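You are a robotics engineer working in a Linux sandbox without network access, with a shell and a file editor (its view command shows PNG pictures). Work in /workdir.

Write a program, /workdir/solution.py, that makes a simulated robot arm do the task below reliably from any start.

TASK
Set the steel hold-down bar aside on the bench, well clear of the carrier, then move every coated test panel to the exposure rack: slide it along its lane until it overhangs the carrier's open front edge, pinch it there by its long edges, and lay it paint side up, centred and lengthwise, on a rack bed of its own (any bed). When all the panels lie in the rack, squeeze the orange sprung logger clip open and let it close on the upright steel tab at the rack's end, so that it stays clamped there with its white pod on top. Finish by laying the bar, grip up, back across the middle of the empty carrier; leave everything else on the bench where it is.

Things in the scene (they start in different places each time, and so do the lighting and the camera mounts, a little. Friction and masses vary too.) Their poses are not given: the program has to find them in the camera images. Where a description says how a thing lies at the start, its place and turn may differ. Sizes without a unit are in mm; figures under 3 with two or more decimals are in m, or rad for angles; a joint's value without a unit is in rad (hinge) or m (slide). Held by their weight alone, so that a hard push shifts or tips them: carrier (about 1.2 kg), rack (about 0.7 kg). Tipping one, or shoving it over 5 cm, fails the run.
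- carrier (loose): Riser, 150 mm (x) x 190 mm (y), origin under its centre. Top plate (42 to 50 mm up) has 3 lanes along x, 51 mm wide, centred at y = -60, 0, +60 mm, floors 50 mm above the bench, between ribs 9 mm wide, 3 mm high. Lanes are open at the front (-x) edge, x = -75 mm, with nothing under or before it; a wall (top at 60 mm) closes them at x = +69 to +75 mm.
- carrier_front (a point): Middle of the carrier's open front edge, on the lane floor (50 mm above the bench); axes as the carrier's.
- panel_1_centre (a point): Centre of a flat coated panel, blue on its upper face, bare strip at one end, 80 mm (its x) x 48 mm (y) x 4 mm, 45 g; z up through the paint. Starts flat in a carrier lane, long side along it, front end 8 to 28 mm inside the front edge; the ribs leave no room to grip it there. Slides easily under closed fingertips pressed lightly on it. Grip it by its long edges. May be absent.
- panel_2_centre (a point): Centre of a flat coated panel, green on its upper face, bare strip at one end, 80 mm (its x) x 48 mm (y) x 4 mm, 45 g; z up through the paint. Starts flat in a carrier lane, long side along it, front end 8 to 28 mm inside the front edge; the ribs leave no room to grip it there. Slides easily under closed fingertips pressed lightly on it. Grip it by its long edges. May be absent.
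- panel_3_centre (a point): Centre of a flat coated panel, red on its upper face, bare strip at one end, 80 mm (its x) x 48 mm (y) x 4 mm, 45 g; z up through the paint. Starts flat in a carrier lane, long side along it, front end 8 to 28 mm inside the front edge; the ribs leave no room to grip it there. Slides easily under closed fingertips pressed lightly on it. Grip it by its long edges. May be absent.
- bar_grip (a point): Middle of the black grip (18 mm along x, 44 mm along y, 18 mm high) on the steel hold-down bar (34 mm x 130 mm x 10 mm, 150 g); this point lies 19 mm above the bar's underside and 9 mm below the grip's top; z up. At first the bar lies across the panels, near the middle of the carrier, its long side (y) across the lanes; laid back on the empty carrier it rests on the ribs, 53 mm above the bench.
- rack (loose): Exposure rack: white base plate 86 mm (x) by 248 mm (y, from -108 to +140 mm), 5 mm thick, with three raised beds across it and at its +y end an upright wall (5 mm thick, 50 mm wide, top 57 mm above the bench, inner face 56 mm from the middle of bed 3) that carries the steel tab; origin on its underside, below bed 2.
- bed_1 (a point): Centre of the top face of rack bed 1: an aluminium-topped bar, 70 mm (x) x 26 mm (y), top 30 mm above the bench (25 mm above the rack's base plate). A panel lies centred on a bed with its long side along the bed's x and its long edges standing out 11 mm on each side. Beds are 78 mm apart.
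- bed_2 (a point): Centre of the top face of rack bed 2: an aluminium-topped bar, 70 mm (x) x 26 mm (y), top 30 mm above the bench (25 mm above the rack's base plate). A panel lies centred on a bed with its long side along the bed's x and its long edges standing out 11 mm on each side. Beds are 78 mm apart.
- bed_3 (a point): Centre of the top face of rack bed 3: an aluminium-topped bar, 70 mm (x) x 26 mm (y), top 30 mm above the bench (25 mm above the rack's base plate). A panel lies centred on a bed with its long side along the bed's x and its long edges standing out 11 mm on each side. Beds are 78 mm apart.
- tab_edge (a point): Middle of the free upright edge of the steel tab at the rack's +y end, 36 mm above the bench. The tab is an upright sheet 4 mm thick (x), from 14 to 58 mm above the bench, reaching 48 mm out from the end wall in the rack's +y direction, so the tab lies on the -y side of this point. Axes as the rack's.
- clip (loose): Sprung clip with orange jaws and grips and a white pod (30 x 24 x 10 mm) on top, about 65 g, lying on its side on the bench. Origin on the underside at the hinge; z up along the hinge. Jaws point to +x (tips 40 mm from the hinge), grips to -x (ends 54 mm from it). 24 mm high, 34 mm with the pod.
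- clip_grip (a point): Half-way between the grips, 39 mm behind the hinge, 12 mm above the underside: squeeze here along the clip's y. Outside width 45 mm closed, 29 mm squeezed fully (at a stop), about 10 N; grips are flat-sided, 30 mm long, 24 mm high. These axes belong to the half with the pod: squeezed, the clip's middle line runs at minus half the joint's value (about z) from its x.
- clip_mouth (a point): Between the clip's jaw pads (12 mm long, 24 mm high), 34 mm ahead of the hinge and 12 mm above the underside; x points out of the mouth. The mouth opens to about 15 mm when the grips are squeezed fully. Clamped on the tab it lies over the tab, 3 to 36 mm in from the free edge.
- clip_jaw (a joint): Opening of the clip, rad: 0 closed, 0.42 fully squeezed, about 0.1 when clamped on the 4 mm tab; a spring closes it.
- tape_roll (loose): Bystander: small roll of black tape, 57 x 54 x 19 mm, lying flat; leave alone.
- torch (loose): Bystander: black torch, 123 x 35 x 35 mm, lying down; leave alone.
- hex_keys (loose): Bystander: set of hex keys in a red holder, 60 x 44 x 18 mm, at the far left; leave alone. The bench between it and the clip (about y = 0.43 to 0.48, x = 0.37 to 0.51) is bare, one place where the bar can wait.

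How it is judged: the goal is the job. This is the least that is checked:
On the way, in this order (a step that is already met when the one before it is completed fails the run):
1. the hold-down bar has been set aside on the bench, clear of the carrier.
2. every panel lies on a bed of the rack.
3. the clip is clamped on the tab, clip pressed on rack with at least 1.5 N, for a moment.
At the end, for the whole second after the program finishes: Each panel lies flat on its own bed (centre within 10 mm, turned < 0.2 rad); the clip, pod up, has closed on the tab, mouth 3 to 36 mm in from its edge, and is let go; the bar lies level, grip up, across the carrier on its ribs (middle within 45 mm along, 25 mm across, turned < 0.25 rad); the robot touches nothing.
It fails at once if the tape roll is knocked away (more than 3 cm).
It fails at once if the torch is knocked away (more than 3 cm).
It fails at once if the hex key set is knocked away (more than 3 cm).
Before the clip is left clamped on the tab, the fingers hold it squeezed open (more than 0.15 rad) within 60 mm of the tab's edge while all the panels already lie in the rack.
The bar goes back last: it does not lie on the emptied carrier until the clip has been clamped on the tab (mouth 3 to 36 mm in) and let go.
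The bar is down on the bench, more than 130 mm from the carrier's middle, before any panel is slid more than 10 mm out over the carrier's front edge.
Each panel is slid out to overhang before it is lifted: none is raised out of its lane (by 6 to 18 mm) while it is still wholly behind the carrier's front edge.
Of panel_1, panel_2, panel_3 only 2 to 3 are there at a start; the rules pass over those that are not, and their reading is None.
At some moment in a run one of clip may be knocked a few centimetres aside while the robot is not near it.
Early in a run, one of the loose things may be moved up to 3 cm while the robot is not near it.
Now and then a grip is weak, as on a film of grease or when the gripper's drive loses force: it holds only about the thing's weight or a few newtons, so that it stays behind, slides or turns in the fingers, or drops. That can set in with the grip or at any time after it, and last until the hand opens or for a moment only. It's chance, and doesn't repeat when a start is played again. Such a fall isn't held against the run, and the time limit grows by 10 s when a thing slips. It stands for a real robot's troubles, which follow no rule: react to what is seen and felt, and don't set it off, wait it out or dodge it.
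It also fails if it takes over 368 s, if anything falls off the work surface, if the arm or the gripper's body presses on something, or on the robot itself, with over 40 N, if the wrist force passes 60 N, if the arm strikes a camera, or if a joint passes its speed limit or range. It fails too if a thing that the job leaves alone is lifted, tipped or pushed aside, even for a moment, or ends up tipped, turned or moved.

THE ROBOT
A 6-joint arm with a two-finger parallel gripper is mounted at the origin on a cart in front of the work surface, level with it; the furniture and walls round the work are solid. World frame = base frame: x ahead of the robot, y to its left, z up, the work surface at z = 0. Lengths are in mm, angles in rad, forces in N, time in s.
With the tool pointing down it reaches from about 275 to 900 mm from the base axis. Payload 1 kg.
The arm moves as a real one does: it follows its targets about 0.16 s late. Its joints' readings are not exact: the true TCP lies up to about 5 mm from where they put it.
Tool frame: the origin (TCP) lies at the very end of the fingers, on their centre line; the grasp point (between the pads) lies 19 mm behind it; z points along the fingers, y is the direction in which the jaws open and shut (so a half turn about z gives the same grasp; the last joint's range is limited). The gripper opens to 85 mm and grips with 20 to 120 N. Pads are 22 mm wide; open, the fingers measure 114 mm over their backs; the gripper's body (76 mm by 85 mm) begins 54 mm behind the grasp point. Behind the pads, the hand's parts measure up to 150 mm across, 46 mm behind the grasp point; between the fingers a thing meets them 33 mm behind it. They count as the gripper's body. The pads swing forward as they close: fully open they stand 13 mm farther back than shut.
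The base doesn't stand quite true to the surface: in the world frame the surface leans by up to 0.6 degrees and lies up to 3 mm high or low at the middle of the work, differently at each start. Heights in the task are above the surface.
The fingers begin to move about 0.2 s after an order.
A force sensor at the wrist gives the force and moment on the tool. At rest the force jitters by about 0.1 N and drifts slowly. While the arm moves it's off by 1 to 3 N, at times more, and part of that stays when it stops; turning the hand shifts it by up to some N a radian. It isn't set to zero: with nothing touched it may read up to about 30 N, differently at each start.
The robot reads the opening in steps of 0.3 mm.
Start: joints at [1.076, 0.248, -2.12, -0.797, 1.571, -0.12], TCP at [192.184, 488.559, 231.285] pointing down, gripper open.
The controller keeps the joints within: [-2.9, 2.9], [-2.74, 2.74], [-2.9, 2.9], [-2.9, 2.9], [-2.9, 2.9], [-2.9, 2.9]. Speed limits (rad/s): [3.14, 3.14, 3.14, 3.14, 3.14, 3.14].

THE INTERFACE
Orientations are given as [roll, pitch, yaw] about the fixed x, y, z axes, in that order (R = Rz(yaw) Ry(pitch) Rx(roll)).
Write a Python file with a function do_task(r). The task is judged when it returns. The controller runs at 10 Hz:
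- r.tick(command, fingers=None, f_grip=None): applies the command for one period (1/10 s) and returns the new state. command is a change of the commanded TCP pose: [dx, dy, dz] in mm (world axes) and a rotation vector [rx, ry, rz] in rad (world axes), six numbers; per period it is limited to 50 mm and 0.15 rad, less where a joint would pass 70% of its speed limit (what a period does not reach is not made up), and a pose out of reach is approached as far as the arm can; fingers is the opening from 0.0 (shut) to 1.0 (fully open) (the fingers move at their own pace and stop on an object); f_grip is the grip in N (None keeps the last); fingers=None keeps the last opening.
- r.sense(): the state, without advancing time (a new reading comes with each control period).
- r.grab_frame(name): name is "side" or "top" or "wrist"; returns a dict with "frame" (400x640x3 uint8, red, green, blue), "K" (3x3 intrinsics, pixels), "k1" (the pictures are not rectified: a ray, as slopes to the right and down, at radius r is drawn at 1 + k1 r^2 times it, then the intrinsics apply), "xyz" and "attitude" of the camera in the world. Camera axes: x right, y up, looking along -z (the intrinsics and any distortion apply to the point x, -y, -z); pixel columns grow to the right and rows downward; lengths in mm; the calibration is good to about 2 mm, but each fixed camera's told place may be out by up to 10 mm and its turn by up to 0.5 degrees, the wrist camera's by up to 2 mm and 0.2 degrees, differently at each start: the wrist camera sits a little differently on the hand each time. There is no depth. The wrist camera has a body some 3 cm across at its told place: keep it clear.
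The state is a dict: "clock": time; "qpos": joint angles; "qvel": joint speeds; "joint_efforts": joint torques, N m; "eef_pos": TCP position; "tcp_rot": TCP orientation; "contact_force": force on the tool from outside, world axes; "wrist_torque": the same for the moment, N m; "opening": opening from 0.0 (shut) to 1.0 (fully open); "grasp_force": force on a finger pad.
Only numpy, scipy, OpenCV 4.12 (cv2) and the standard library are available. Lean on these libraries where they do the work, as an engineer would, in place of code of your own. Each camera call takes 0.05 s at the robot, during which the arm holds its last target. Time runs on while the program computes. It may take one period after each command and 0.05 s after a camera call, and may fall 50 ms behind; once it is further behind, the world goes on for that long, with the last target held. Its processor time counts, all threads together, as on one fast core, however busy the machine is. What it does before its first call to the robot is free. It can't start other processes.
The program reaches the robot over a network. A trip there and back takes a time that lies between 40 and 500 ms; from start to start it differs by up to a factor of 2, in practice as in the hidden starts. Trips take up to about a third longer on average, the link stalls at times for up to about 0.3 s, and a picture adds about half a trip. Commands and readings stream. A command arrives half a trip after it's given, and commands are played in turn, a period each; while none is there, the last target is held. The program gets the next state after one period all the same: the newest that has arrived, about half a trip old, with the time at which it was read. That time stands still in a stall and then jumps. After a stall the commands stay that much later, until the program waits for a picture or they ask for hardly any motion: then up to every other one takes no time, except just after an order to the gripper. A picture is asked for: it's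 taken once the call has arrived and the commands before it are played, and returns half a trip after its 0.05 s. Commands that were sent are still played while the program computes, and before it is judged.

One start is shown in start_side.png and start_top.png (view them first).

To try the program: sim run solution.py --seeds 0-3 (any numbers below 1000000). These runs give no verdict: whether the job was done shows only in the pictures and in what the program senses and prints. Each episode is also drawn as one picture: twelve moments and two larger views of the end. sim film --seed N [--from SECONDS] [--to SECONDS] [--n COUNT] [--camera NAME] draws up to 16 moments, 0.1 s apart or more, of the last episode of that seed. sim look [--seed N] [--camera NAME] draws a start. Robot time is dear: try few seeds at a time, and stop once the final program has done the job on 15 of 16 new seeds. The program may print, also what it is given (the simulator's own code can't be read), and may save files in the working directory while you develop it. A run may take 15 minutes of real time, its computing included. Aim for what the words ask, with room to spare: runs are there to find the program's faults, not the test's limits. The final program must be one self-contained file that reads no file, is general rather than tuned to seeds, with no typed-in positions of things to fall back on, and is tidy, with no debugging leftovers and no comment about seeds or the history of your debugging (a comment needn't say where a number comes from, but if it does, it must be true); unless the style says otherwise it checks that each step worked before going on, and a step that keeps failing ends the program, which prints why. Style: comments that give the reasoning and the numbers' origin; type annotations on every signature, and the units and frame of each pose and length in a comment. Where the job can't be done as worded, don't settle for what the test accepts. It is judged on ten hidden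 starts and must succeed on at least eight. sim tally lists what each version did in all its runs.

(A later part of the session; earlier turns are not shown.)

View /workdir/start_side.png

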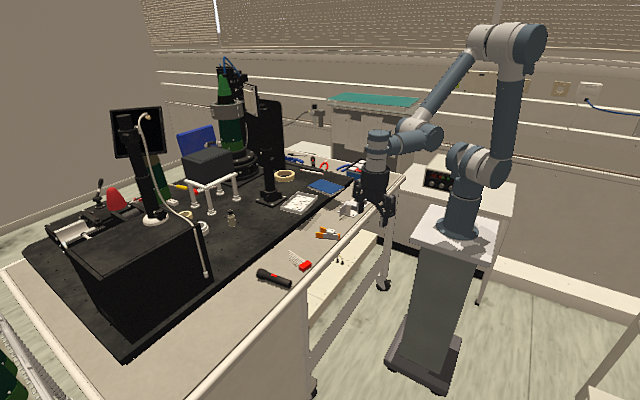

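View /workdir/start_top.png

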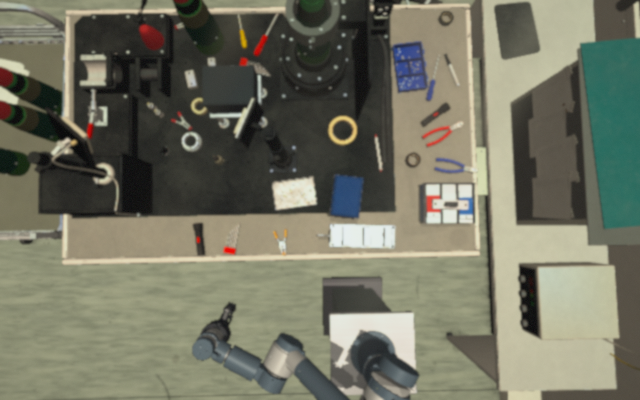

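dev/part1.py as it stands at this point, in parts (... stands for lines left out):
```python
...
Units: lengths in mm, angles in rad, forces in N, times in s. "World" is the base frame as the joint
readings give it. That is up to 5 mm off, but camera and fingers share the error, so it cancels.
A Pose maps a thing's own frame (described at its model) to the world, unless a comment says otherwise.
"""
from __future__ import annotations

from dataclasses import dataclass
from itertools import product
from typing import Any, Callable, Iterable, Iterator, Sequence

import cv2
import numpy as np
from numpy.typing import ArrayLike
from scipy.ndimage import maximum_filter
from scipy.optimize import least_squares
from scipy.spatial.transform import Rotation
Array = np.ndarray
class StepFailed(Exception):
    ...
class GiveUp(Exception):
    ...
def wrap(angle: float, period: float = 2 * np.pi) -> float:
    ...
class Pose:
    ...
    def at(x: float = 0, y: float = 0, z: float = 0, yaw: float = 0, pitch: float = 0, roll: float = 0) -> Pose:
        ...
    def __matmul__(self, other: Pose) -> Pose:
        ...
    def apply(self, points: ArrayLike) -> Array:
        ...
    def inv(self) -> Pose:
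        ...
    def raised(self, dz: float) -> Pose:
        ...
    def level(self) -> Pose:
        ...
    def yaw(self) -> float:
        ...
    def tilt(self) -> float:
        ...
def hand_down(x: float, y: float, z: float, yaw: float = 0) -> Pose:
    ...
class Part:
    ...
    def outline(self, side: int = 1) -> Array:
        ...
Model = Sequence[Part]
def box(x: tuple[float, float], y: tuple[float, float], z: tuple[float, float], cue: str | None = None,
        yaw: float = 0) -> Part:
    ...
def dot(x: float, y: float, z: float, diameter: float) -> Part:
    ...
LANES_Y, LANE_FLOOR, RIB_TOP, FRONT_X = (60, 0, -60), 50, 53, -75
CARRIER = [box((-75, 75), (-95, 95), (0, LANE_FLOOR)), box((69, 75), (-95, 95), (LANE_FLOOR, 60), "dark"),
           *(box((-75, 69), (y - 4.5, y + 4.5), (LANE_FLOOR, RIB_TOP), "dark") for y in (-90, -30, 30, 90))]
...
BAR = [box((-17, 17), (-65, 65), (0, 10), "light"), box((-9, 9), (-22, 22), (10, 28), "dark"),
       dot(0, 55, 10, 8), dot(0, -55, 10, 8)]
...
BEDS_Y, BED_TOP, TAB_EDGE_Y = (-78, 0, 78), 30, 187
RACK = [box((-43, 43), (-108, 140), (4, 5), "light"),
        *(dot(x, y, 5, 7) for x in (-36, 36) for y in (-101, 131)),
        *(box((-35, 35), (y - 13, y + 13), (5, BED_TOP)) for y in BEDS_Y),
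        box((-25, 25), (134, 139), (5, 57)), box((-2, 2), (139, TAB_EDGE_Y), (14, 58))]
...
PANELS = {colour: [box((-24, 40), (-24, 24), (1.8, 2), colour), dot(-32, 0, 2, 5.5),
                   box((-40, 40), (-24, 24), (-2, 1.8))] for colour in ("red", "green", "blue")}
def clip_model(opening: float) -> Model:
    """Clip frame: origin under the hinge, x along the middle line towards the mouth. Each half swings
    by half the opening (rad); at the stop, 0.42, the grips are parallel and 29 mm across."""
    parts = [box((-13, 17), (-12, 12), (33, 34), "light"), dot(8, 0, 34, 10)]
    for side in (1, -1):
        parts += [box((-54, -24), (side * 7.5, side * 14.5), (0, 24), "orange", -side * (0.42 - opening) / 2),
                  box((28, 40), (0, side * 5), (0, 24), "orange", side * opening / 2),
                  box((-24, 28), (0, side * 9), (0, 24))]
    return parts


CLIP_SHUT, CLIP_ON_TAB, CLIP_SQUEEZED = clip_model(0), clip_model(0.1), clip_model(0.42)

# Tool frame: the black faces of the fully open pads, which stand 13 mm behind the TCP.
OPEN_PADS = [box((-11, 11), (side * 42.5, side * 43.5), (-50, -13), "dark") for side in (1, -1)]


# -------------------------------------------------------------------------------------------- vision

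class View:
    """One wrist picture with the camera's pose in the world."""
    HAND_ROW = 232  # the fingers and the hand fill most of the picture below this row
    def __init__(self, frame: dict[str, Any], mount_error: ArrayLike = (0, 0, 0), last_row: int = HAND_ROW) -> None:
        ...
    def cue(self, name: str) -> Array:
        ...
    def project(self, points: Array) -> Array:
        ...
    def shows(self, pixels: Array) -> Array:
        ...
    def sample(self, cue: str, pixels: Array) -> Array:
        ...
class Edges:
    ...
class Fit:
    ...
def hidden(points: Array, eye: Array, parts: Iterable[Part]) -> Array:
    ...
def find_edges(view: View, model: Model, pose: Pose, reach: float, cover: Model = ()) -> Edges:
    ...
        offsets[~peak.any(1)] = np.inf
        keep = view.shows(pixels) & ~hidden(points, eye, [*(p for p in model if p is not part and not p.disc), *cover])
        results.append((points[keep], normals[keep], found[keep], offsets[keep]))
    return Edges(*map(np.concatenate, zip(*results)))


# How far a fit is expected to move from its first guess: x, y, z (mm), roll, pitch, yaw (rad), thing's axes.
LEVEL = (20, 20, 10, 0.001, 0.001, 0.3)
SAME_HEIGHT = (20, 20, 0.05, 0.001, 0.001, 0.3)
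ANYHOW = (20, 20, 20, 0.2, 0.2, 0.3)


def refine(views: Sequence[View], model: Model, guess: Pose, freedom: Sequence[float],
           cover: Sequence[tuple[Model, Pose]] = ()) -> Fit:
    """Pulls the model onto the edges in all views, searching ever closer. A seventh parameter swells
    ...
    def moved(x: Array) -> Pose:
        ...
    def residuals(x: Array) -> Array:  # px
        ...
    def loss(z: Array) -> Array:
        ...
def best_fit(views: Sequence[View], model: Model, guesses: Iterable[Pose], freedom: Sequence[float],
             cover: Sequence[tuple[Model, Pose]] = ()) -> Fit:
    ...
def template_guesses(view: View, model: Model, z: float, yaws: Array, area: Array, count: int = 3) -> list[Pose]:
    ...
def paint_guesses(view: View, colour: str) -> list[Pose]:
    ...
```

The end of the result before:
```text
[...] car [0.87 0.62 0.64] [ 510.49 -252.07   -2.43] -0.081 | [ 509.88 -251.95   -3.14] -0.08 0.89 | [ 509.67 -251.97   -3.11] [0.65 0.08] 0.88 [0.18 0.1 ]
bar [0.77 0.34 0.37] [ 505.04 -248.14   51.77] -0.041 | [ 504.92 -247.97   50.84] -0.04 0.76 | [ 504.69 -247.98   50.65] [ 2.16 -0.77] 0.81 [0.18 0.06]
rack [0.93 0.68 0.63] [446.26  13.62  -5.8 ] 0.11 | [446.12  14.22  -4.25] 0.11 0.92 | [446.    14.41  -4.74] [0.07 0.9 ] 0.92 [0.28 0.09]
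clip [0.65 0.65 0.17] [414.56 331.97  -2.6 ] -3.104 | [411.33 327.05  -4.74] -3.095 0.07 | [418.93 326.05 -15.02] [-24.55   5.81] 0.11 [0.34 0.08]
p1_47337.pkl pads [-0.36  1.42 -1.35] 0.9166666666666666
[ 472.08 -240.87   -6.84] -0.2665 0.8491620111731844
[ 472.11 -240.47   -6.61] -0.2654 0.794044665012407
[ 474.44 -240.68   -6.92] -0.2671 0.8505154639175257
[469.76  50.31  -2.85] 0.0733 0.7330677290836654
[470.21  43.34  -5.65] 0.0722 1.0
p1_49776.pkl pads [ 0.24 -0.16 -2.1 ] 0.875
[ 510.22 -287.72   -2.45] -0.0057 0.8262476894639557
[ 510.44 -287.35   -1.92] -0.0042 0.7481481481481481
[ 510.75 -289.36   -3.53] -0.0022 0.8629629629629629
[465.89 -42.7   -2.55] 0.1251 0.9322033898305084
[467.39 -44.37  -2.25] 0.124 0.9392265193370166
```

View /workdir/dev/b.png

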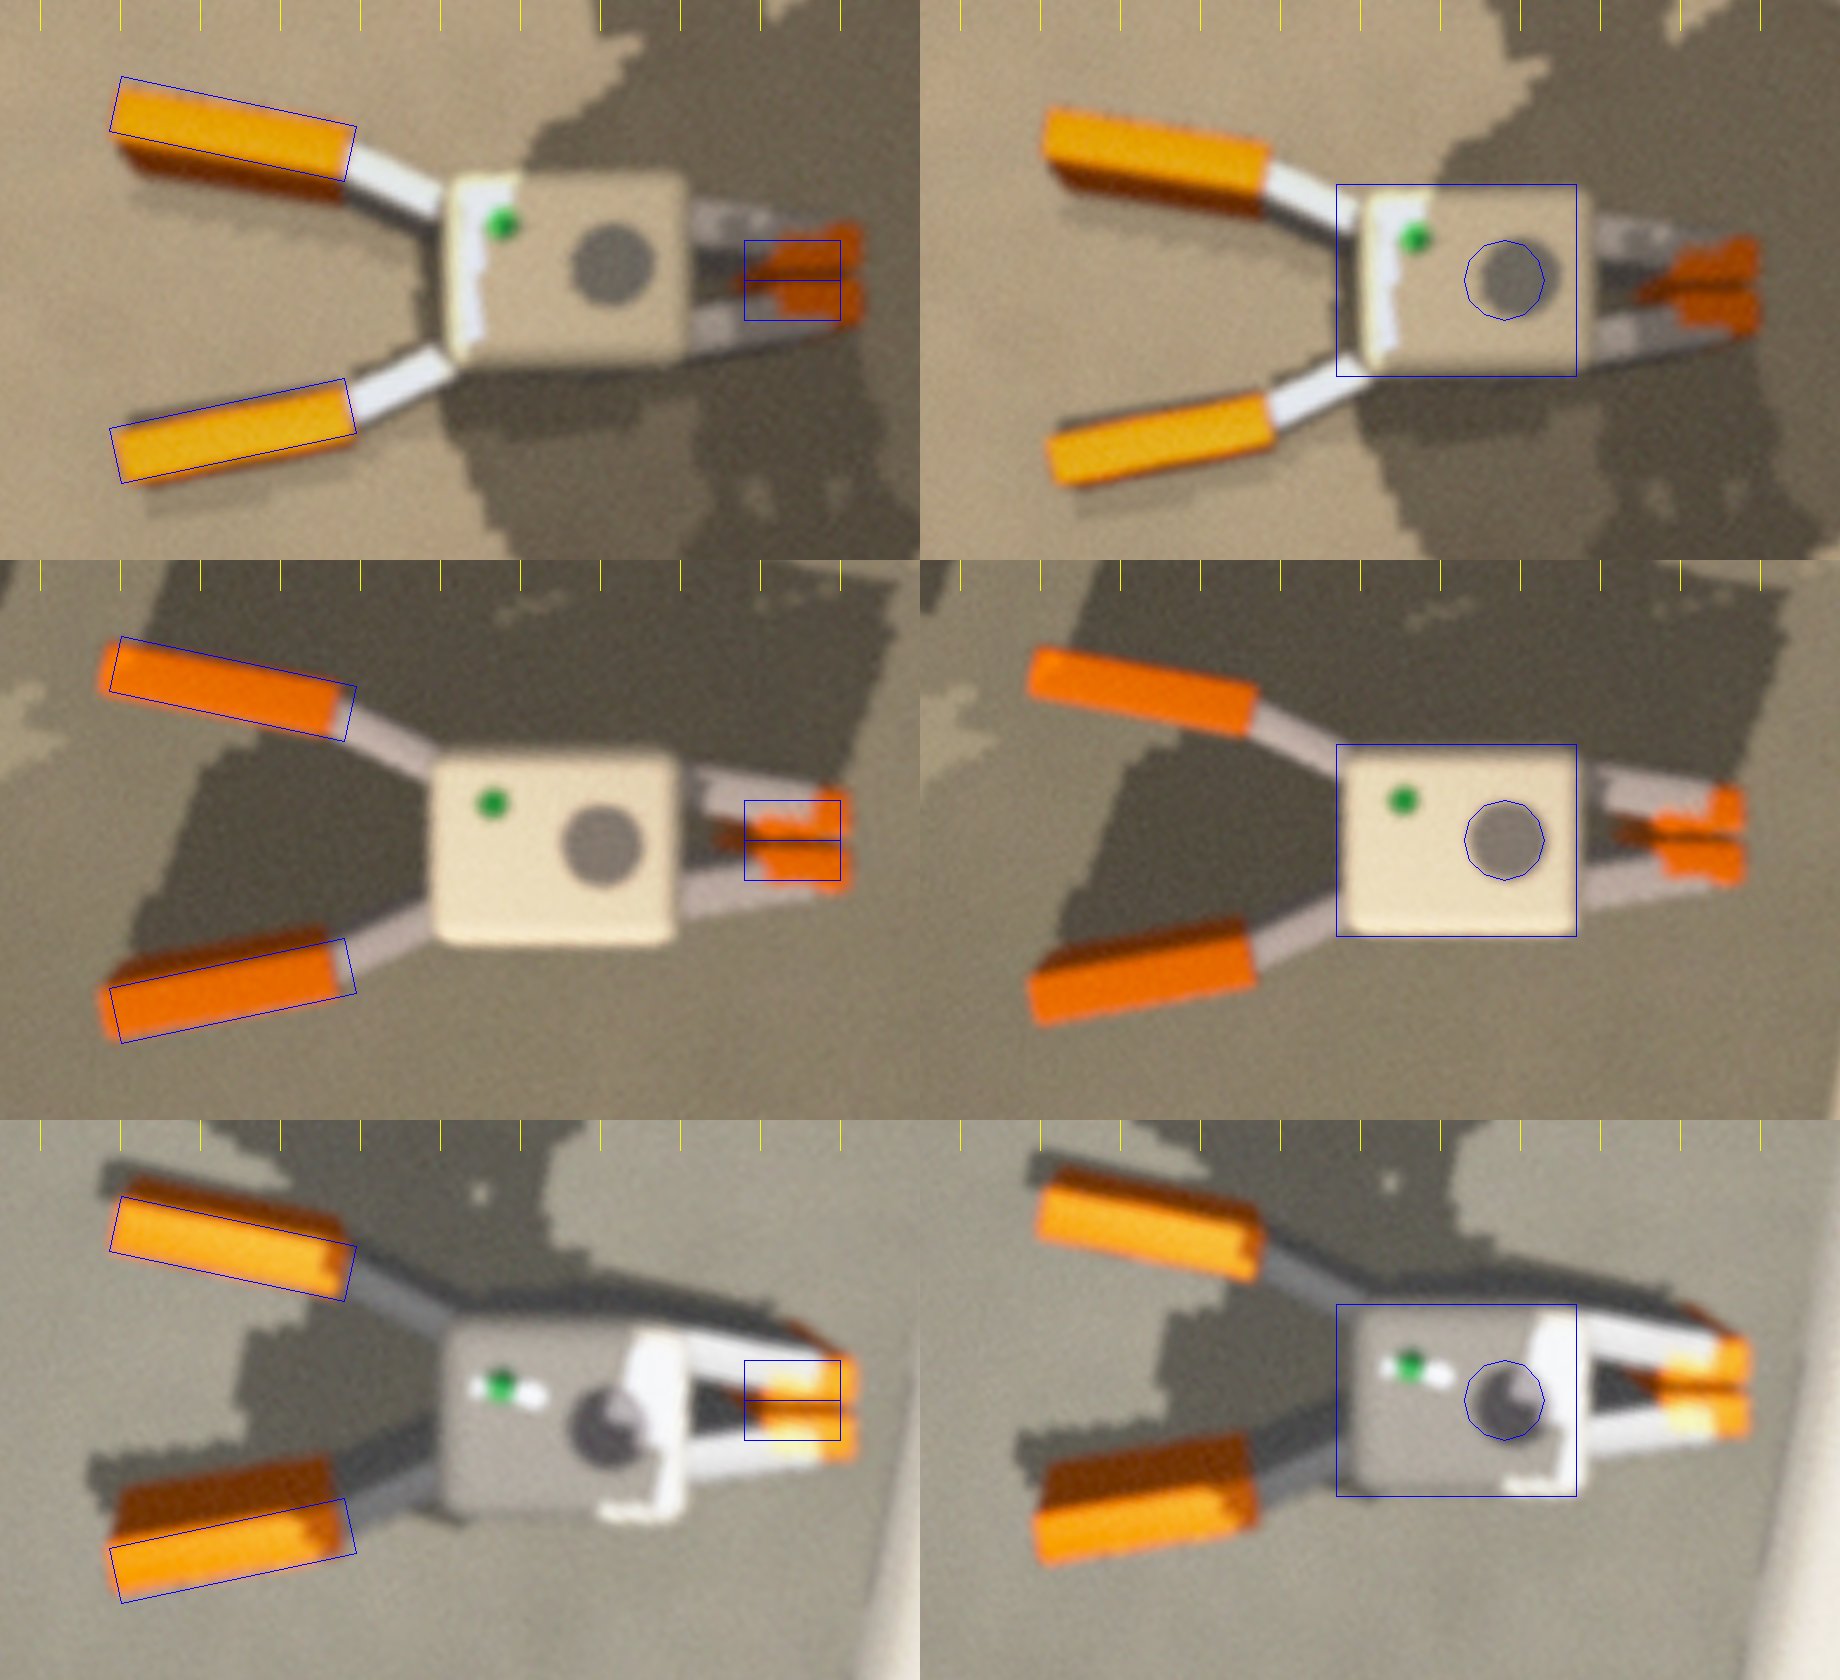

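```bash
cd /workdir/dev; python3 - <<'E'
s=open('part1.py').read()
s=s.replace("box((-54, -24), (side * 7.5, side * 14.5)","box((-56.5, -26.5), (side * 7.5, side * 14)")
s=s.replace('''                  box((-24, 28), (0, side * 9), (0, 24))]''','''                  box((-26, 28), (0, side * 9), (0, 24))]''')
s=s.replace('''# Tool frame: the black faces of the fully open pads, which stand 13 mm behind the TCP.''','''# Tool frame: the black faces of the fully open pads. In the pictures they end 15 mm behind the TCP.''').replace("(-50, -13)","(-50, -15)")
s=s.replace("LEVEL = (20, 20, 10, 0.001, 0.001, 0.3)\nSAME_HEIGHT = (20, 20, 0.05, 0.001, 0.001, 0.3)","LEVEL = (20, 20, 10, 0.005, 0.005, 0.3)")
open('part1.py','w').write(s)
E
cat > part2.py <<'E'


# ----------------------------------------------------------------------------------------------- arm

FULL_OPENING = 85  # mm


def pad_retreat(opening: float) -> float:
    """How far the fingertips stand behind the TCP at an opening, mm: an arc, 0 shut and 13 fully open."""
    return 56.5 - float(np.sqrt(56.8 ** 2 - (opening / 2 - 5.5) ** 2))


def hand_points(opening: float) -> Array:
    """Points on the fingers and on the linkage behind them at an opening; tool frame, mm."""
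    # (height above the tips, half width along x, reach beyond the pad's face)
    sections = [(0, 11, 8), (6, 11, 8), (12, 11, 14), (20, 11, 14), (30, 14, 15), (42, 20, 25), (60, 20, 35)]
    return np.array([(x * half, side * (opening / 2 + y * reach), -pad_retreat(opening) - height)
                     for (height, half, reach), x, y, side in product(sections, np.linspace(-1, 1, 7), (0, 0.5, 1), (1, -1))])


def clearance(points: Array, things: Iterable[tuple[Model, Pose]]) -> float:
    """Least distance from world points to the things' parts, mm; negative inside one."""
    least = np.inf
    for model, pose in things:
        for part in model:
            beyond = np.abs((pose @ part.pose).inv().apply(points)) - part.half
            least = min(least, np.min(np.linalg.norm(beyond.clip(0), axis=1) + beyond.max(1).clip(None, 0)))
    return least


class Arm:
    """Motion, fingers and camera. Readings come back up to about 0.8 s after the command that caused them,
    so free moves are streamed blind and moves into contact are slow."""
    CAMERA_AHEAD, CAMERA_RIGHT, CAMERA_UP = 67, 15, 143  # of the TCP with the hand down, mm, as the frames tell it
    STIFFNESS = 10  # N/mm, measured by pressing the fingertips on the bench
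    CREEP = 2.5  # mm/s into contact: 0.8 s of overrun then makes 20 N, a third of the wrist's limit

    def __init__(self, robot: Any) -> None:
        self.robot = robot
        self.state = robot.sense()
        self.target = self.pose  # the commanded tool pose, which the controller only takes changes of
        self.mount_error = np.zeros(3)  # camera axes, mm
        self.held_width: float | None = None  # mm; None while the hand is empty

    @property
    def pose(self) -> Pose:
        return Pose(np.array(self.state["eef_pos"]), Rotation.from_euler("xyz", self.state["tcp_rot"]).as_matrix())

    @property
    def opening(self) -> float:
        """mm"""
        return self.state["opening"] * FULL_OPENING

    @property
    def force(self) -> Array:
        """World axes, N, with the sensor's unknown offset."""
        return np.array(self.state["contact_force"])

    def tick(self, pose: Pose | None = None, opening: float | None = None, grip: float | None = None) -> None:
        """One period towards a tool pose (default: stay), with an opening in mm and a grip in N."""
        pose = pose or self.target
        step = np.r_[pose.p - self.target.p, Rotation.from_matrix(pose.R @ self.target.R.T).as_rotvec()]
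        self.state = self.robot.tick(step, None if opening is None else opening / FULL_OPENING, grip)
        self.target = pose
        if self.held_width is not None and abs(self.opening - self.held_width) > 5:
            self.held_width = None
            raise StepFailed("it slipped out of the fingers")

    def wait(self, done: Callable[[], bool], timeout: float) -> bool:
        for _ in range(round(timeout * 10)):
            if done():
                return True
            self.tick()
        return done()

    def settle(self, tolerance: float = 0.8) -> None:
        """Waits until the readings have arrived within `tolerance` mm of the target."""
        self.wait(lambda: np.linalg.norm(self.pose.p - self.target.p) < tolerance
                  and np.abs(self.state["qvel"]).max() < 0.015 * tolerance, 2.5)

    def resync(self) -> None:
        """Takes the pose at rest as the commanded one. They differ by some mm until the arm has moved."""
        self.wait(lambda: False, 1.8)
        self.target = self.pose

    @staticmethod
    def wrist_angle(pose: Pose) -> float:
        """The last joint's angle for a hand that points about down, rad. The base joint trails the TCP's
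        bearing because the wrist sits 63 mm to the side of the arm's plane."""
        return wrap(np.arctan2(pose.p[1], pose.p[0]) - np.arcsin(63 / np.hypot(*pose.p[:2])) - pose.yaw)

    def can_reach(self, pose: Pose) -> bool:
        """Within the last joint's range (2.9 rad), and not leaning so far that the hand's body comes down."""
        return abs(self.wrist_angle(pose)) < 2.7 and pose.tilt > np.pi - 0.55

    def move(self, goal: Pose, speed: float = 300, opening: float | None = None) -> None:
        """Straight to a tool pose, starting and ending smoothly; speed is the peak, mm/s. The hand turns the
        way that keeps the last joint in range, at up to 1.2 rad/s so that the controller cuts no step short."""
        start = self.target
        bearing = wrap(np.arctan2(goal.p[1], goal.p[0]) - np.arctan2(start.p[1], start.p[0]))
        turn = bearing + self.wrist_angle(start) - self.wrist_angle(goal)
        turn += wrap(goal.yaw - start.yaw - turn)
        lean = Rotation.from_matrix(start.R.T @ Pose.at(yaw=-turn).R @ goal.R).as_rotvec()
        distance = np.linalg.norm(goal.p - start.p)
        # The cubic's peak speed is 1.5 times its mean; the root keeps the acceleration under 1 m/s^2.
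        time = max(1.5 * distance / speed, np.sqrt(6 * distance / 1000), 1.5 * np.hypot(turn, 2 * np.linalg.norm(lean)) / 1.2)
        for u in np.linspace(0, 1, int(time * 10) + 2)[1:]:
            s = u * u * (3 - 2 * u)
            self.tick(Pose(start.p + s * (goal.p - start.p),
                           Pose.at(yaw=s * turn).R @ start.R @ Rotation.from_rotvec(s * lean).as_matrix()), opening)

    def rise_to(self, z: float, speed: float = 300) -> None:
        """Straight up to world height z, mm, if the TCP is lower."""
        if self.target.p[2] < z:
            self.move(self.target.raised(z - self.target.p[2]), speed)

    def mean_force(self) -> Array:
        """The sensor's present offset, N, to be taken at rest."""
        readings = []
        for _ in range(2):
            self.tick()
            readings.append(self.force)
        return np.mean(readings, 0)

    def feel(self, shift: ArrayLike, speed: float = CREEP, limit: float = 2.5) -> bool:
        """Moves by `shift` (world, mm) until a force of `limit` N opposes it; then takes the overrun back
        and says True."""
        self.settle()
        zero, start, length = self.mean_force(), self.target, np.linalg.norm(shift)
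        direction = np.asarray(shift) / length
        for k in range(1, int(length / speed * 10) + 30):
            self.tick(Pose(start.p + direction * min(k * speed / 10, length), start.R))
            gone, push = (self.pose.p - start.p) @ direction, (zero - self.force) @ direction
            if push > limit:
                self.tick(Pose(start.p + direction * gone, start.R))
                return True
            if k * speed / 10 >= length and gone > length - 0.4:
                break
        return False

    def set_opening(self, opening: float) -> None:
        """Opens or shuts the empty hand (mm) and waits for it."""
        self.tick(opening=opening)
        if not self.wait(lambda: abs(self.opening - opening) < 2, 3):
            raise StepFailed("the fingers are blocked")

    def grip(self, width: float, force: float) -> None:
        """Closes on a thing `width` mm across with `force` N."""
        self.tick(opening=0, grip=force)
        self.wait(lambda: self.opening < width + 2.5, 3)
        self.wait(lambda: False, 0.4)
        if abs(self.opening - width) > 3.5:
            raise StepFailed(f"the fingers closed to {self.opening:.0f} mm instead of {width:.0f}")
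        self.held_width = self.opening

    def release(self, opening: float) -> None:
        """Opens to `opening` mm at 40 mm/s, so that nothing is flicked away."""
        self.held_width = None
        for step in np.arange(self.opening, opening, 4):
            self.tick(opening=step)
        self.set_opening(opening)

    def look(self, last_row: int = View.HAND_ROW) -> View:
        """A picture is taken after the commands before it; three idle periods let the arm catch up with them."""
        self.wait(lambda: False, 0.3)
        view = View(self.robot.grab_frame("wrist"), self.mount_error, last_row)
        self.tick()
        return view

    def tool_in(self, view: View) -> Pose:
        """The tool's pose when the view was taken."""
        return view.camera @ self.camera_in_tool.inv()

    def calibrate_camera(self) -> None:
        """The camera sits up to 2 mm from its told place; where it sees the open pads tells how."""
        tool, view = self.pose, self.look(last_row=285)
        pads = refine([view], OPEN_PADS, tool, (2, 2, 2, 1e-4, 1e-4, 1e-4))
        if pads.support > 0.6 and np.linalg.norm(tool.p - pads.pose.p) < 4:
            self.mount_error = (tool.p - pads.pose.p) @ view.camera.R
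        self.camera_in_tool = tool.inv() @ view.camera @ Pose.at(*self.mount_error)

    def viewpoint(self, point: ArrayLike, distance: float, yaw: float, left: float = 0) -> Pose:
        """Tool pose that puts the camera `distance` mm above a world point and `left` mm beside it."""
        spot = Pose.at(*point, yaw=yaw).apply([-self.CAMERA_AHEAD, self.CAMERA_RIGHT + left, distance - self.CAMERA_UP])
        return hand_down(*spot, yaw)


# ----------------------------------------------------------------------------------------------- job

# The strip of bench in front of the robot on which the work stands, and camera stations that cover it;
# world, mm.
STRIP_X = (350, 650)
STATIONS = [np.array([500.0, y, 0]) for y in (350, 50, -250)]
# The bare place that the task offers for the bar; world, mm.
PARKING_X, PARKING_Y = 445, (435, 480)
TRAVEL_Z = 105  # TCP above the bench, mm: over the tallest thing, the bar's grip on the carrier (82)

OVERHANG = 32  # mm of a panel beyond the edge: room for the 22 mm pads, its centre of mass still 8 mm inside
PRESS = 6  # N on a panel to slide it
CLIP_DEPTH = 12  # mm of the mouth past the tab's edge: the pads are wholly on from 6, the pod meets the edge at 17
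CLIP_LIFT = 26  # mm of the clip's underside above the bench, which puts its jaws about mid-height on the tab
ALL_YAWS, FIXTURE_YAWS = np.arange(-np.pi, np.pi, 0.1), np.arange(-0.8, 0.8, 0.04)


@dataclass(frozen=True)
class Grasp:
    tool: Pose  # in the thing's frame
    width: float  # of the thing between the pads, mm
    opening: float  # on the way in, mm
    cost: float  # lowest is best


def grasps(spots: Iterable[tuple[float, float, float, float]], width: float, openings: Sequence[float]) -> list[Grasp]:
    """Grasps from above at spots (x, height of the closed tips, yaw, cost) in the thing's frame, mm."""
    return [Grasp(hand_down(x, 0, z - pad_retreat(width), yaw), width, opening, cost + k)
            for (x, z, yaw, cost), (k, opening) in product(spots, enumerate(openings))]


# The bar is best held across the grip's 18 mm: broad faces, and the camera sees one half of the bar.
BAR_GRASPS = (grasps([(0, 13, np.pi / 2, 0), (0, 13, -np.pi / 2, 0), (0, 18, np.pi / 2, 4)], 18, (44, 32, 26))
              + grasps([(0, 13, 0, 3), (0, 13, np.pi, 3)], 44, (66, 54)))
# Held from behind, camera over the grips: the clip starts with its mouth towards the robot, and the
# last joint cannot turn the hand round to that side.
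CLIP_GRASPS = grasps([(-39, z, yaw, z / 3) for z in (3, 8, 12) for yaw in (np.pi, 0)], 29, (68, 60))
# A panel that has fallen is pinched wherever there is room, the nearer its middle and the deeper the better.
LOOSE_PANEL_GRASPS = grasps([(x, z, yaw, abs(x + 6) / 8 + (z + 10) / 4 + 3 * yaw) for x in range(-36, 37, 6)
                             for z in (-10, -5, -1) for yaw in (0, np.pi)], 48, (62, 55))


class Job:
    """Each step looks at its thing and returns True if that is where it belongs. If not, it does the next
    thing towards that and returns False, so the next call is both the check and the retry."""

    def __init__(self, robot: Any) -> None:
        self.arm = Arm(robot)
        self.models: dict[str, Model] = {"carrier": CARRIER, "rack": RACK, "bar": BAR, "clip": CLIP_SHUT, **PANELS}
        self.poses: dict[str, Pose] = {}  # last known, world
        self.held: str | None = None
        self.beds: dict[str, float] = {}  # panel's colour -> its bed's y in the rack's frame, mm

    def say(self, text: str) -> None:
        print(f"{self.arm.state['clock']:6.1f} s  {text}")

    # ---- looking

    @property
    def bench_z(self) -> float:
        """World height of the bench at the rack, mm; elsewhere it differs by up to about 6 mm."""
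        return self.poses["rack"].p[2] if "rack" in self.poses else 0.0

    def others(self, *names: str) -> list[tuple[Model, Pose]]:
        """All known things but the named ones."""
        return [(self.models[name], pose) for name, pose in self.poses.items() if name not in names]

    def travel(self, goal: Pose, opening: float | None = None) -> None:
        """To a tool pose above everything, with the hand empty."""
        self.arm.rise_to(self.bench_z + TRAVEL_Z)
        self.arm.move(goal.raised(max(self.bench_z + TRAVEL_Z - goal.p[2], 0)), opening=opening)

    def look_at(self, point: Array, distance: float, yaw: float = 0, baseline: float = 70) -> list[View]:
        """A stereo pair (or one view, for baseline 0) from `distance` mm above a world point."""
        stops = [self.arm.viewpoint(point, distance, yaw, left) for left in {-baseline / 2, baseline / 2}]
        views = []
        for stop in sorted(stops, key=lambda pose: np.linalg.norm(pose.p - self.arm.target.p)):
            self.travel(stop)
            views.append(self.arm.look())
        return views

    def fit(self, name: str, views: Sequence[View], around: Array, radius: float) -> Fit:
        """The best fit of a thing within `radius` mm of a world point."""
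        model, last = self.models[name], self.poses.get(name)
        area = np.c_[around[:2] - radius, around[:2] + radius]
        area[0] = area[0].clip(*STRIP_X)
        if name in PANELS:
            guesses = [guess for view in views for guess in paint_guesses(view, name)]
            return best_fit(views, model, guesses + ([last] if last else []), ANYHOW)
        if name in ("carrier", "rack"):
            guesses = template_guesses(views[0], model, last.p[2] if last else self.bench_z, FIXTURE_YAWS, area, 2)
            cover = self.others(name, "carrier", "rack", "clip")
            return best_fit(views, model, guesses + ([last] if last else []), LEVEL, cover)
        # The bar and the clip may lie on the bench, on the rack or on the carrier; the last height comes first.
        heights = [last.p[2]] if last else []
        heights += [z for z in self.bench_z + np.array([0, BED_TOP, RIB_TOP]) if not last or abs(z - last.p[2]) > 8]
        best = Fit(Pose.at(), 0)
        for z in heights:
            guesses = template_guesses(views[0], model, z, ALL_YAWS[16:48] if name == "bar" else ALL_YAWS, area)
            best = best_fit(views, model, guesses + ([best.pose] if best.support else []), ANYHOW)
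            if best.support > 0.72:
                break
        return best

    def find(self, name: str, distance: float, centre: Array | None = None, yaw: float = 0) -> Pose:
        """Measures a thing from `distance` mm above where it should be (or above `centre`, world, mm), and
        the carrier and the rack too if they are close by. If it is not there, the strip is searched."""
        enough = 0.7 if name in PANELS else 0.55
        point = self.poses[name].p if centre is None else centre
        stations = sorted(STATIONS, key=lambda station: abs(station[1] - point[1]))
        for _ in range(len(STATIONS) + 2):
            views = self.look_at(point, distance, yaw)
            for fixture in ("carrier", "rack"):
                if fixture != name and np.linalg.norm((self.poses[fixture].p - point)[:2]) < 110:
                    fit = self.fit(fixture, views, self.poses[fixture].p, 45)
                    if fit.support > 0.6:
                        self.poses[fixture] = fit.pose
            fit = self.fit(name, views, point, 70)
            if fit.support > enough:
                self.poses[name] = fit.pose
                return fit.pose
            while True:
                if not stations:
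                    raise StepFailed(f"cannot find the {name}")
                station = stations.pop(0)
                fit = self.fit(name, self.look_at(station, 380, baseline=0), station, 220)
                if fit.support > enough - 0.1:
                    break
            self.poses[name], point, yaw = fit.pose, fit.pose.p, 0
        raise StepFailed(f"cannot measure the {name}")

    def survey(self) -> None:
        """Finds the carrier, the rack, the bar and the clip roughly, on the way along the strip."""
        self.arm.calibrate_camera()
        self.arm.move(self.arm.viewpoint(STATIONS[0], 380, 0))
        self.arm.resync()
        views = [self.look_at(station, 380, baseline=0)[0] for station in STATIONS]
        for name in ("rack", "carrier"):
            fit = max((self.fit(name, [view], station, 190) for view, station in zip(views, STATIONS)),
                      key=lambda fit: fit.support)
            if fit.support < 0.55:
                raise GiveUp(f"cannot find the {name}")
            self.poses[name] = fit.pose
        self.poses["bar"] = self.poses["carrier"] @ Pose.at(z=LANE_FLOOR + 4)

    def find_panels(self) -> None:
        """Sees which panels are there and gives each a bed. The lane nearest the rack goes first, to the
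        farthest bed that is needed, so that no panel is carried over another."""
        self.find("rack", 250)
        for _ in range(3):
            carrier = self.find("carrier", 290, yaw=self.poses["carrier"].yaw)
            view = self.arm.look()
            for colour in PANELS:
                fit = best_fit([view], PANELS[colour], paint_guesses(view, colour), ANYHOW)
                if fit.support > 0.7 and np.abs(carrier.inv().apply(fit.pose.p)[:2]).max() < 95:
                    self.poses[colour] = fit.pose
            found = sorted((colour for colour in PANELS if colour in self.poses), key=lambda c: -self.poses[c].p[1])
            if len(found) >= 2:
                self.beds = dict(zip(found, BEDS_Y[len(found) - 1::-1]))
                return
        raise GiveUp("fewer than two panels are seen in the carrier")

    # ---- handling

    def choose_grasp(self, name: str, options: Iterable[Grasp]) -> Grasp | None:
        """The best grasp for which the hand has room on its way down. On a thing that lies askew the hand
        leans with it, wholly or in part. None if there is no room."""
        thing, obstacles, rated = self.poses[name], self.others(name), []
        axis = np.cross(thing.R[:, 2], [0, 0, 1])
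        for grasp, upright in product(options, (1,) if thing.tilt < 0.1 else (0, 0.5)):
            tool = thing @ grasp.tool
            tool = Pose(tool.p, Rotation.from_rotvec(axis * upright / np.sinc(thing.tilt / np.pi)).as_matrix() @ tool.R)
            if self.arm.can_reach(tool):
                cost = grasp.cost + 6 * upright * thing.tilt + 0.2 * abs(self.arm.wrist_angle(tool))
                rated.append(Grasp(thing.inv() @ tool, grasp.width, grasp.opening, cost))
        for grasp in sorted(rated, key=lambda grasp: grasp.cost):
            tool = thing @ grasp.tool
            points = tool.apply(np.vstack([hand_points(grasp.opening), hand_points(grasp.width)]))
            # Heights are only good to a few mm: the last of the way down is felt, so the tips may meet a floor.
            if points[:, 2].min() > self.floor_near(thing) - 3 and clearance(
                    np.vstack([points + [0, 0, dz] for dz in (2.5, 10, 20, 35)]), obstacles) > 1:
                return grasp
        return None

    def floor_near(self, thing: Pose) -> float:
        """World height of the bench near a thing, mm, from the line through the rack's and the carrier's."""
        rack, carrier = self.poses["rack"].p, self.poses["carrier"].p
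        return rack[2] + (thing.p[1] - rack[1]) * np.clip((carrier[2] - rack[2]) / (carrier[1] - rack[1]), -0.012, 0.012)

    def pick(self, name: str, grasp: Grasp, force: float, felt: float) -> Pose:
        """Grips a thing with `force` N, feeling the last `felt` mm of the way down. Returns the thing's
        pose in the tool frame."""
        arm, tool = self.arm, self.poses[name] @ grasp.tool
        self.travel(tool.raised(30), grasp.opening)
        arm.set_opening(grasp.opening)
        arm.move(tool.raised(felt), 120)
        swing = pad_retreat(grasp.opening) - pad_retreat(grasp.width)  # the tips come down by this as they close
        if felt and arm.feel([0, 0, -felt - swing], 3.5):
            arm.move(arm.target.raised(swing + 0.8))
        else:
            arm.move(tool)
        arm.settle()
        self.held = name
        arm.grip(grasp.width, force)
        return arm.target.inv() @ self.poses[name]

    def tool_for(self, goal: Pose, in_hand: Pose) -> Pose:
        """Tool pose that puts the held thing at `goal` or, if the wrist cannot, there turned end for end."""
        for turn in (0, np.pi):
            tool = goal @ Pose.at(yaw=turn) @ in_hand.inv()
            if self.arm.can_reach(tool):
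                return tool
        raise StepFailed("it sits too crooked in the fingers")

    def see_in_hand(self, in_hand: Pose, pitches: Sequence[float], pivot_z: float) -> Fit:
        """Where the held thing now is in the tool frame. Between flat pads it can only slide along them and
        turn about the jaws' axis; it is tried turned by each of `pitches` about tool height pivot_z, mm."""
        view = self.arm.look()
        tool, model = self.arm.tool_in(view), self.models[self.held]
        along_jaws = np.abs(in_hand.R[1]) > 0.7
        freedom = (*np.where(along_jaws, 1, 10), *np.where(along_jaws, 0.3, 0.02))
        guesses = [tool @ Pose.at(z=pivot_z, pitch=pitch) @ Pose.at(z=-pivot_z) @ in_hand for pitch in pitches]
        fit = refine([view], model, tool @ in_hand, freedom)
        if fit.support < 0.75:
            fit = best_fit([view], model, [fit.pose, *guesses], freedom)
        return Fit(tool.inv() @ fit.pose, fit.support)

    def set_down(self, tool: Pose, margin: float, opening: float) -> None:
        """Lowers the held thing, from `margin` mm above a tool pose, until it touches, and lets go."""
        self.arm.move(tool.raised(margin), 120)
        if not self.arm.feel([0, 0, -2 * margin - 2]):
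            raise StepFailed("it met nothing where it was to be laid")
        self.arm.settle()
        self.arm.release(opening)
        self.held = None

    def recover(self) -> None:
        """After a failed attempt: notes where the thing was lost, frees the hand and takes it up."""
        arm = self.arm
        if self.held:
            self.poses[self.held] = Pose(np.r_[arm.pose.p[:2], self.poses[self.held].p[2]], self.poses[self.held].R)
            if arm.held_width is not None:  # still in the fingers: down onto whatever is below
                arm.held_width = None
                arm.feel([0, 0, self.floor_near(arm.target) - 3 - arm.target.p[2]], 5)
            arm.settle()
            if arm.opening > 10:
                arm.release(min(arm.opening + 16, FULL_OPENING))
            self.held = None
        arm.rise_to(self.bench_z + TRAVEL_Z, 120)

    # ---- the bar

    def carry_bar(self, goal: Callable[[], Pose], over: Pose, margin: float) -> None:
        """Takes the bar to above `over` and lays it at goal(), whose height is good to `margin` mm."""
        grasp = self.choose_grasp("bar", BAR_GRASPS)
        if grasp is None:
            raise StepFailed("there is no room to grip the bar")
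        in_hand = self.pick("bar", grasp, 60, 0 if self.poses["bar"].tilt < 0.1 else 6)
        height = self.bench_z + 80  # of the bar's underside: over the carrier's wall and the clip on the tab (60)
        self.arm.rise_to(self.arm.target.p[2] + height - self.poses["bar"].p[2], 150)
        self.arm.move(self.tool_for(over.raised(height - over.p[2]), in_hand))
        seen = self.see_in_hand(in_hand, (-0.3, 0.3), -8)
        self.say(f"DBG bar in hand {(in_hand.inv() @ seen.pose).p} {(in_hand.inv() @ seen.pose).tilt:.3f} {seen.support:.2f}")
        if seen.support > 0.6 and slipped(in_hand, seen.pose):
            in_hand = seen.pose
        place = goal()
        tool = self.tool_for(place, in_hand)
        self.arm.move(tool.raised(self.arm.target.p[2] - tool.p[2]))
        self.set_down(tool, margin, grasp.width + 22)
        self.poses["bar"] = self.arm.target @ in_hand

    def parking_place(self) -> Pose:
        """Lengthwise along x on the bare place, where it leaves most room to the clip and the hex keys,
        which may have been moved. Seen from above that place."""
        view = self.arm.look()
        ys, xs = np.arange(340, 580.0), np.arange(370, 530.0)
        pixels = view.project(np.stack(np.broadcast_arrays(xs[:, None], ys, self.bench_z + 18), -1))
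        taken = {cue: ys[np.sum((view.sample(cue, pixels) > 0.5) & view.shows(pixels), 0) > 3] for cue in ("orange", "red")}
        # Beyond the clip's grips the fingers need 25 mm; the keys fan out up to 15 mm beside their red holder.
        low = taken["orange"][taken["orange"] < PARKING_Y[1]].max(initial=ys[0]) + 25
        high = taken["red"][taken["red"] > low].min(initial=ys[-1]) - 15
        place = Pose.at(PARKING_X, np.clip((low + high) / 2, *PARKING_Y), 0, -np.pi / 2)
        self.say(f"DBG park {low} {high} {place.p}")
        return place.raised(self.floor_near(place))

    def park_bar(self) -> bool:
        bar = self.find("bar", 210, yaw=self.bar_view_yaw())
        if (bar.tilt < 0.12 and abs(bar.p[2] - self.floor_near(bar)) < 8 and abs(bar.p[0] - PARKING_X) < 30
                and PARKING_Y[0] - 10 < bar.p[1] < PARKING_Y[1] + 10 and abs(wrap(bar.yaw - np.pi / 2, np.pi)) < 0.3):
            return True
        self.carry_bar(self.parking_place, Pose.at(PARKING_X, np.mean(PARKING_Y), 0, -np.pi / 2), 7)
        return False

    def bar_view_yaw(self) -> float:
        return 0.0

    def return_bar(self) -> bool:
        bar, carrier = self.find("bar", 230), self.poses["carrier"]
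        there = carrier.inv() @ bar
        if (np.abs(there.p - [0, 0, RIB_TOP]) < [20, 12, 4]).all() and there.tilt < 0.1 and abs(wrap(there.yaw, np.pi)) < 0.12:
            return True
        goal = carrier @ Pose.at(z=RIB_TOP)
        self.carry_bar(lambda: goal, goal, 4)
        return False

    # ---- the panels

    def slide(self, colour: str, shift: Array) -> None:
        """Drags a panel that lies about flat by `shift` (world, mm) under the closed fingertips."""
        arm, panel = self.arm, self.poses[colour]
        # Pressing behind its middle keeps the load over the support when the front end hangs out.
        behind = -18 * np.sign(shift @ panel.R[:, 0]) if np.linalg.norm(shift) > 0 else 0
        tool = hand_down(*panel.apply([behind, 0, 2]), wrap(panel.yaw, np.pi))
        self.travel(tool.raised(30), 0)
        arm.set_opening(0)
        arm.move(tool.raised(4), 120)
        arm.settle()
        zero = arm.mean_force()
        if not arm.feel([0, 0, -10]):
            raise StepFailed("the fingertips did not meet the panel")
        self.say(f"DBG touch dz {arm.target.p[2] - tool.p[2]:.2f}")
        depth, start = PRESS / arm.STIFFNESS, arm.target
        arm.move(start.raised(-depth))
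        arm.wait(lambda: False, 0.4)
        log = []
        for u in np.linspace(0, 1, int(np.linalg.norm(shift) / 1.6) + 4):  # 16 mm/s on average
            # A tenth of the force error a period is what the loop bears with 0.8 s of delay.
            depth += np.clip(0.1 * (PRESS - (arm.force - zero)[2]) / arm.STIFFNESS, -0.1, 0.05)
            arm.tick(Pose(start.p + shift * u * u * (3 - 2 * u), start.R).raised(-depth))
            log.append((arm.force - zero)[2])
        self.say(f"DBG slide {np.round(log[::2],1).tolist()}")
        arm.wait(lambda: False, 0.4)
        arm.move(arm.target.raised(6), 30)
        self.poses[colour] = Pose(panel.p + shift, panel.R)

    def carry_panel(self, colour: str, grasp: Grasp, felt: float) -> None:
        arm, start = self.arm, self.poses[colour]
        in_hand = self.pick(colour, grasp, 40, felt)
        pinched, pivot = arm.target, grasp.tool.p[2]
        droops = np.arange(-0.2, -1.3, -0.2)
        # 26 mm above the lane floor, the fingertips clear the ribs and the rack's wall.
        arm.rise_to(pinched.p[2] + self.bench_z + LANE_FLOOR + 28 - start.p[2], 100)
        seen = self.see_in_hand(in_hand, droops, pivot)
        self.say(f"DBG lifted {(in_hand.inv() @ seen.pose).p} {(in_hand.inv() @ seen.pose).tilt:.3f} {seen.support:.2f}")
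        if seen.support < 0.6 or (in_hand.inv() @ seen.pose).tilt > 0.2:
            self.set_down(pinched, 6, grasp.opening)
            raise StepFailed("the panel did not come up level")
        bed = self.poses["rack"] @ Pose.at(0, self.beds[colour], BED_TOP + 2)
        tool = self.tool_for(bed, in_hand)
        arm.move(tool.raised(arm.target.p[2] - tool.p[2]), 250)
        seen = self.see_in_hand(in_hand, droops, pivot)
        self.say(f"DBG over bed {(in_hand.inv() @ seen.pose).p} {(in_hand.inv() @ seen.pose).tilt:.3f} {seen.support:.2f}")
        if seen.support < 0.6:
            raise StepFailed("the panel is not seen in the fingers")
        if slipped(in_hand, seen.pose):
            in_hand = seen.pose
            tool = self.tool_for(bed, in_hand)
            arm.move(tool.raised(arm.target.p[2] - tool.p[2]))
        self.set_down(tool, 4, 60)
        self.poses[colour] = arm.target @ in_hand

    def rack_panel(self, colour: str) -> bool:
        last, carrier = self.poses[colour], self.poses["carrier"]
        if np.abs(carrier.inv().apply(last.p)[:2]).max() < 95:
            panel = self.find(colour, 290, carrier.apply([-12, carrier.inv().apply(last.p)[1] / 2, LANE_FLOOR]), carrier.yaw)
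        else:
            panel = self.find(colour, 240)
        carrier = self.poses["carrier"]
        on_bed = (self.poses["rack"] @ Pose.at(0, self.beds[colour], BED_TOP + 2)).inv() @ panel
        in_carrier = carrier.inv() @ panel
        self.say(f"DBG {colour} bed {on_bed.p} {on_bed.yaw:.3f} {on_bed.tilt:.3f} carrier {in_carrier.p} {in_carrier.yaw:.3f} {in_carrier.tilt:.3f}")
        if np.hypot(*on_bed.p[:2]) < 6.5 and abs(on_bed.p[2]) < 4 and abs(wrap(on_bed.yaw, np.pi)) < 0.12 and on_bed.tilt < 0.12:
            return True
        x, y, z = in_carrier.p
        if x > FRONT_X - 3 and x < 75 and abs(y) < 95 and z > LANE_FLOOR - 3:
            overhang = FRONT_X - x + 40
            in_lane = abs(wrap(in_carrier.yaw, np.pi)) < 0.08 and min(abs(y - lane) for lane in LANES_Y) < 3
            if in_lane:  # the lane tells its height and tilt better than the picture does
                self.poses[colour] = carrier @ Pose.at(x, y, LANE_FLOOR + 2, in_carrier.yaw)
            if overhang < OVERHANG - 4:
                self.slide(colour, carrier.R[:, 0] * (overhang - OVERHANG))
                return False
            if in_lane:
                # The pads pass 4.5 mm in front of the edge and reach 9 mm below the panel.
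                spot = carrier @ hand_down(FRONT_X - 15.5, y, LANE_FLOOR - 9 - pad_retreat(48), wrap(in_carrier.yaw, np.pi))
                self.carry_panel(colour, Grasp(self.poses[colour].inv() @ spot, 48, 64, 0), 0)
                return False
        grasp = self.choose_grasp(colour, LOOSE_PANEL_GRASPS)
        if grasp is None:
            raise StepFailed("there is no room to pinch the panel")
        self.carry_panel(colour, grasp, 7)
        return False

    # ---- the clip

    def clamp_clip(self) -> bool:
        arm = self.arm
        if "clip" not in self.poses:
            self.poses["clip"] = self.poses["rack"] @ Pose.at(0, TAB_EDGE_Y + 90, 0)
        clip = self.find("clip", 240)
        tab = self.poses["rack"] @ Pose.at(0, TAB_EDGE_Y, 0, -np.pi / 2)  # on the bench under the edge, x into the tab
        depth, aside, height = tab.inv().apply(clip.apply([34, 0, 12]))
        self.say(f"DBG clip {clip.p} {clip.yaw:.3f} {clip.tilt:.3f} depth {depth:.1f} {aside:.1f} {height:.1f}")
        if 6 < depth < 30 and abs(aside) < 4 and 24 < height < 50 and clip.tilt < 0.25:
            return True
        grasp = self.choose_grasp("clip", CLIP_GRASPS)
        if grasp is None:
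            raise StepFailed("there is no room to grip the clip")
        in_hand = self.pick("clip", grasp, 50, 4)
        before = arm.look()
        # Squeezed between the pads, the clip's middle line is the tool's, whatever the picture said.
        in_hand = Pose(in_hand.p * [1, 0, 1], grasp.tool.inv().R)
        ready = self.tool_for(tab @ Pose.at(-34 - 22, 0, CLIP_LIFT), in_hand)
        arm.rise_to(ready.p[2], 80)
        arm.move(Pose(ready.p, arm.target.R), 200)  # first there, then round: the jaws sweep 16 mm short of the tab
        arm.move(ready)
        after = arm.look()
        if arm.feel(tab.R[:, 0] * (22 + CLIP_DEPTH), 12, 3):
            self.say(f"DBG bumped {tab.inv().apply((arm.target @ in_hand).apply([34, 0, 12]))}")
        arm.settle()
        arm.release(62)
        self.held = None
        self.poses["clip"] = arm.target @ in_hand
        return False

    # ---- the whole

    def finish(self, title: str, step: Callable[[], bool], planned: int) -> bool:
        """Repeats a step until it finds its work done. Says whether that took no more than the `planned` actions."""
        for actions in range(planned + 5):
            try:
                if step():
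                    self.say(f"{title}: done")
                    return actions <= planned
            except StepFailed as failure:
                self.say(f"{title}: {failure}")
                self.recover()
        raise GiveUp(f"{title}: it keeps failing")

    def run(self) -> None:
        self.survey()
        self.finish("bar aside", self.park_bar, 1)
        self.find_panels()
        steps = [(f"{colour} panel onto the rack", partial(self.rack_panel, colour), 2) for colour in self.beds]
        steps += [("clip onto the tab", self.clamp_clip, 1), ("bar back", self.return_bar, 1)]
        for k, step in enumerate(steps):
            if not self.finish(*step):
                for earlier in steps[:k]:  # what fell may have knocked something that was already in place
                    self.finish(*earlier)
        self.arm.settle()


def slipped(expected: Pose, seen: Pose) -> bool:
    """Whether a thing is seen farther from its expected pose than one picture's error."""
    change = expected.inv() @ seen
    return np.linalg.norm(change.p) > 3.5 or change.tilt > 0.08


def do_task(r: Any) -> None:
    job = Job(r)
    try:
        job.run()
    except (GiveUp, StepFailed) as reason:
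        job.say(f"giving up: {reason}")
E
sed -i 's/^from itertools import product/from functools import partial\nfrom itertools import product/; s/, Iterator, Sequence/, Sequence/' part1.py
cat > tail.py <<'E'

import pickle as _pk, traceback as _tb
np.set_printoptions(suppress=True,precision=2,linewidth=200)
_real=do_task
_LOG={'frames':[],'ticks':[],'fits':[]}
class _Rec:
    def __init__(s,r): s.r=r
    def sense(s): return s.r.sense()
    def tick(s,c,f=None,g=None):
        st=s.r.tick(c,f,g);_LOG['ticks'].append((np.array(c),f,st));return st
    def grab_frame(s,n):
        f=s.r.grab_frame(n);_LOG['frames'].append((s.r.sense(),f));return f
_fit=Job.fit
def _f(self,name,views,around,radius):
    ft=_fit(self,name,views,around,radius)
    _LOG['fits'].append((name,len(_LOG['frames'])-1,len(views),ft.pose.p,ft.pose.R,ft.support,self.arm.mount_error))
    self.say(f"   fit#{len(_LOG['frames'])-1} {name} {ft.pose.p} yaw {ft.pose.yaw:.3f} tilt {ft.pose.tilt:.3f} sup {ft.support:.2f}");return ft
Job.fit=_f
#INJECT
def do_task(r):
    try: _real(_Rec(r))
    except Exception: print(_tb.format_exc())
    _pk.dump(_LOG,open('dev/log_SEED.pkl','wb'))
E
cat > go.sh <<'E'
#!/bin/bash
cd /workdir; cat dev/part1.py dev/part2.py > solution.py
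for s in "$@"; do (cat solution.py; sed "s/SEED/$s/; /#INJECT/r ${INJ:-/dev/null}" dev/tail.py) > dev/run_$s.py; sim run dev/run_$s.py --seeds $s > dev/out_$s.txt 2>&1 & done; wait
for s in "$@"; do cat dev/out_$s.txt; done
E
chmod +x go.sh; time ./go.sh 1
```

```text
seed 1: ran (61.44 s, 3.92 s of it while the program computed)
  peaks (forces smoothed over 0.04 s; joint_speed as a share of its limit): {'wrist_N': 5.69, 'joint_speed': 0.38}
  printed:
       9.7 s     fit#3 rack [487.29 514.19  11.16] yaw 0.009 tilt 0.000 sup 0.35
       9.7 s     fit#3 rack [465.87 -42.29  -1.75] yaw 0.124 tilt 0.002 sup 0.92
       9.7 s     fit#3 rack [468.89 -81.09   1.17] yaw 0.125 tilt 0.001 sup 0.59
       9.7 s     fit#3 carrier [458.01 531.14   6.7 ] yaw 0.009 tilt 0.001 sup 0.18
       9.7 s     fit#3 carrier [461.27 249.35 -23.03] yaw 0.011 tilt 0.000 sup 0.15
       9.7 s     fit#3 carrier [ 509.92 -287.81   -2.23] yaw -0.004 tilt 0.005 sup 0.82
      14.9 s     fit#5 carrier [ 509.55 -287.92   -2.7 ] yaw -0.006 tilt 0.010 sup 0.82
      14.9 s     fit#5 bar [ 500.13 -288.97   51.22] yaw -0.029 tilt 0.009 sup 0.89
      27.0 s  DBG bar in hand [ 0.65  0.87 -4.69] 0.005 0.72
      27.7 s  DBG park 365.0 539.0 [445. 452.   0.]
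      44.0 s     fit#9 bar [443.59 453.94  -3.02] yaw 1.568 tilt 0.024 sup 0.78
      44.0 s  bar aside: done
      48.9 s     fit#11 rack [465.   -41.98  -2.3 ] yaw 0.125 tilt 0.003 sup 0.93
      52.4 s     fit#13 carrier [ 509.54 -287.94   -2.65] yaw -0.006 tilt 0.009 sup 0.91
      55.7 s     fit#16 carrier [ 509.42 -287.93   -2.63] yaw -0.006 tilt 0.012 sup 0.89
      58.9 s     fit#19 carrier [ 509.34 -287.93   -2.63] yaw -0.007 tilt 0.013 sup 0.91
      60.0 s  giving up: fewer than two panels are seen in the carrier
seed 1 drawn, picture: /workdir/pics/film_7_1.png
1 run

real	0m51.564s
user	0m0.026s
sys	0m0.021s
```

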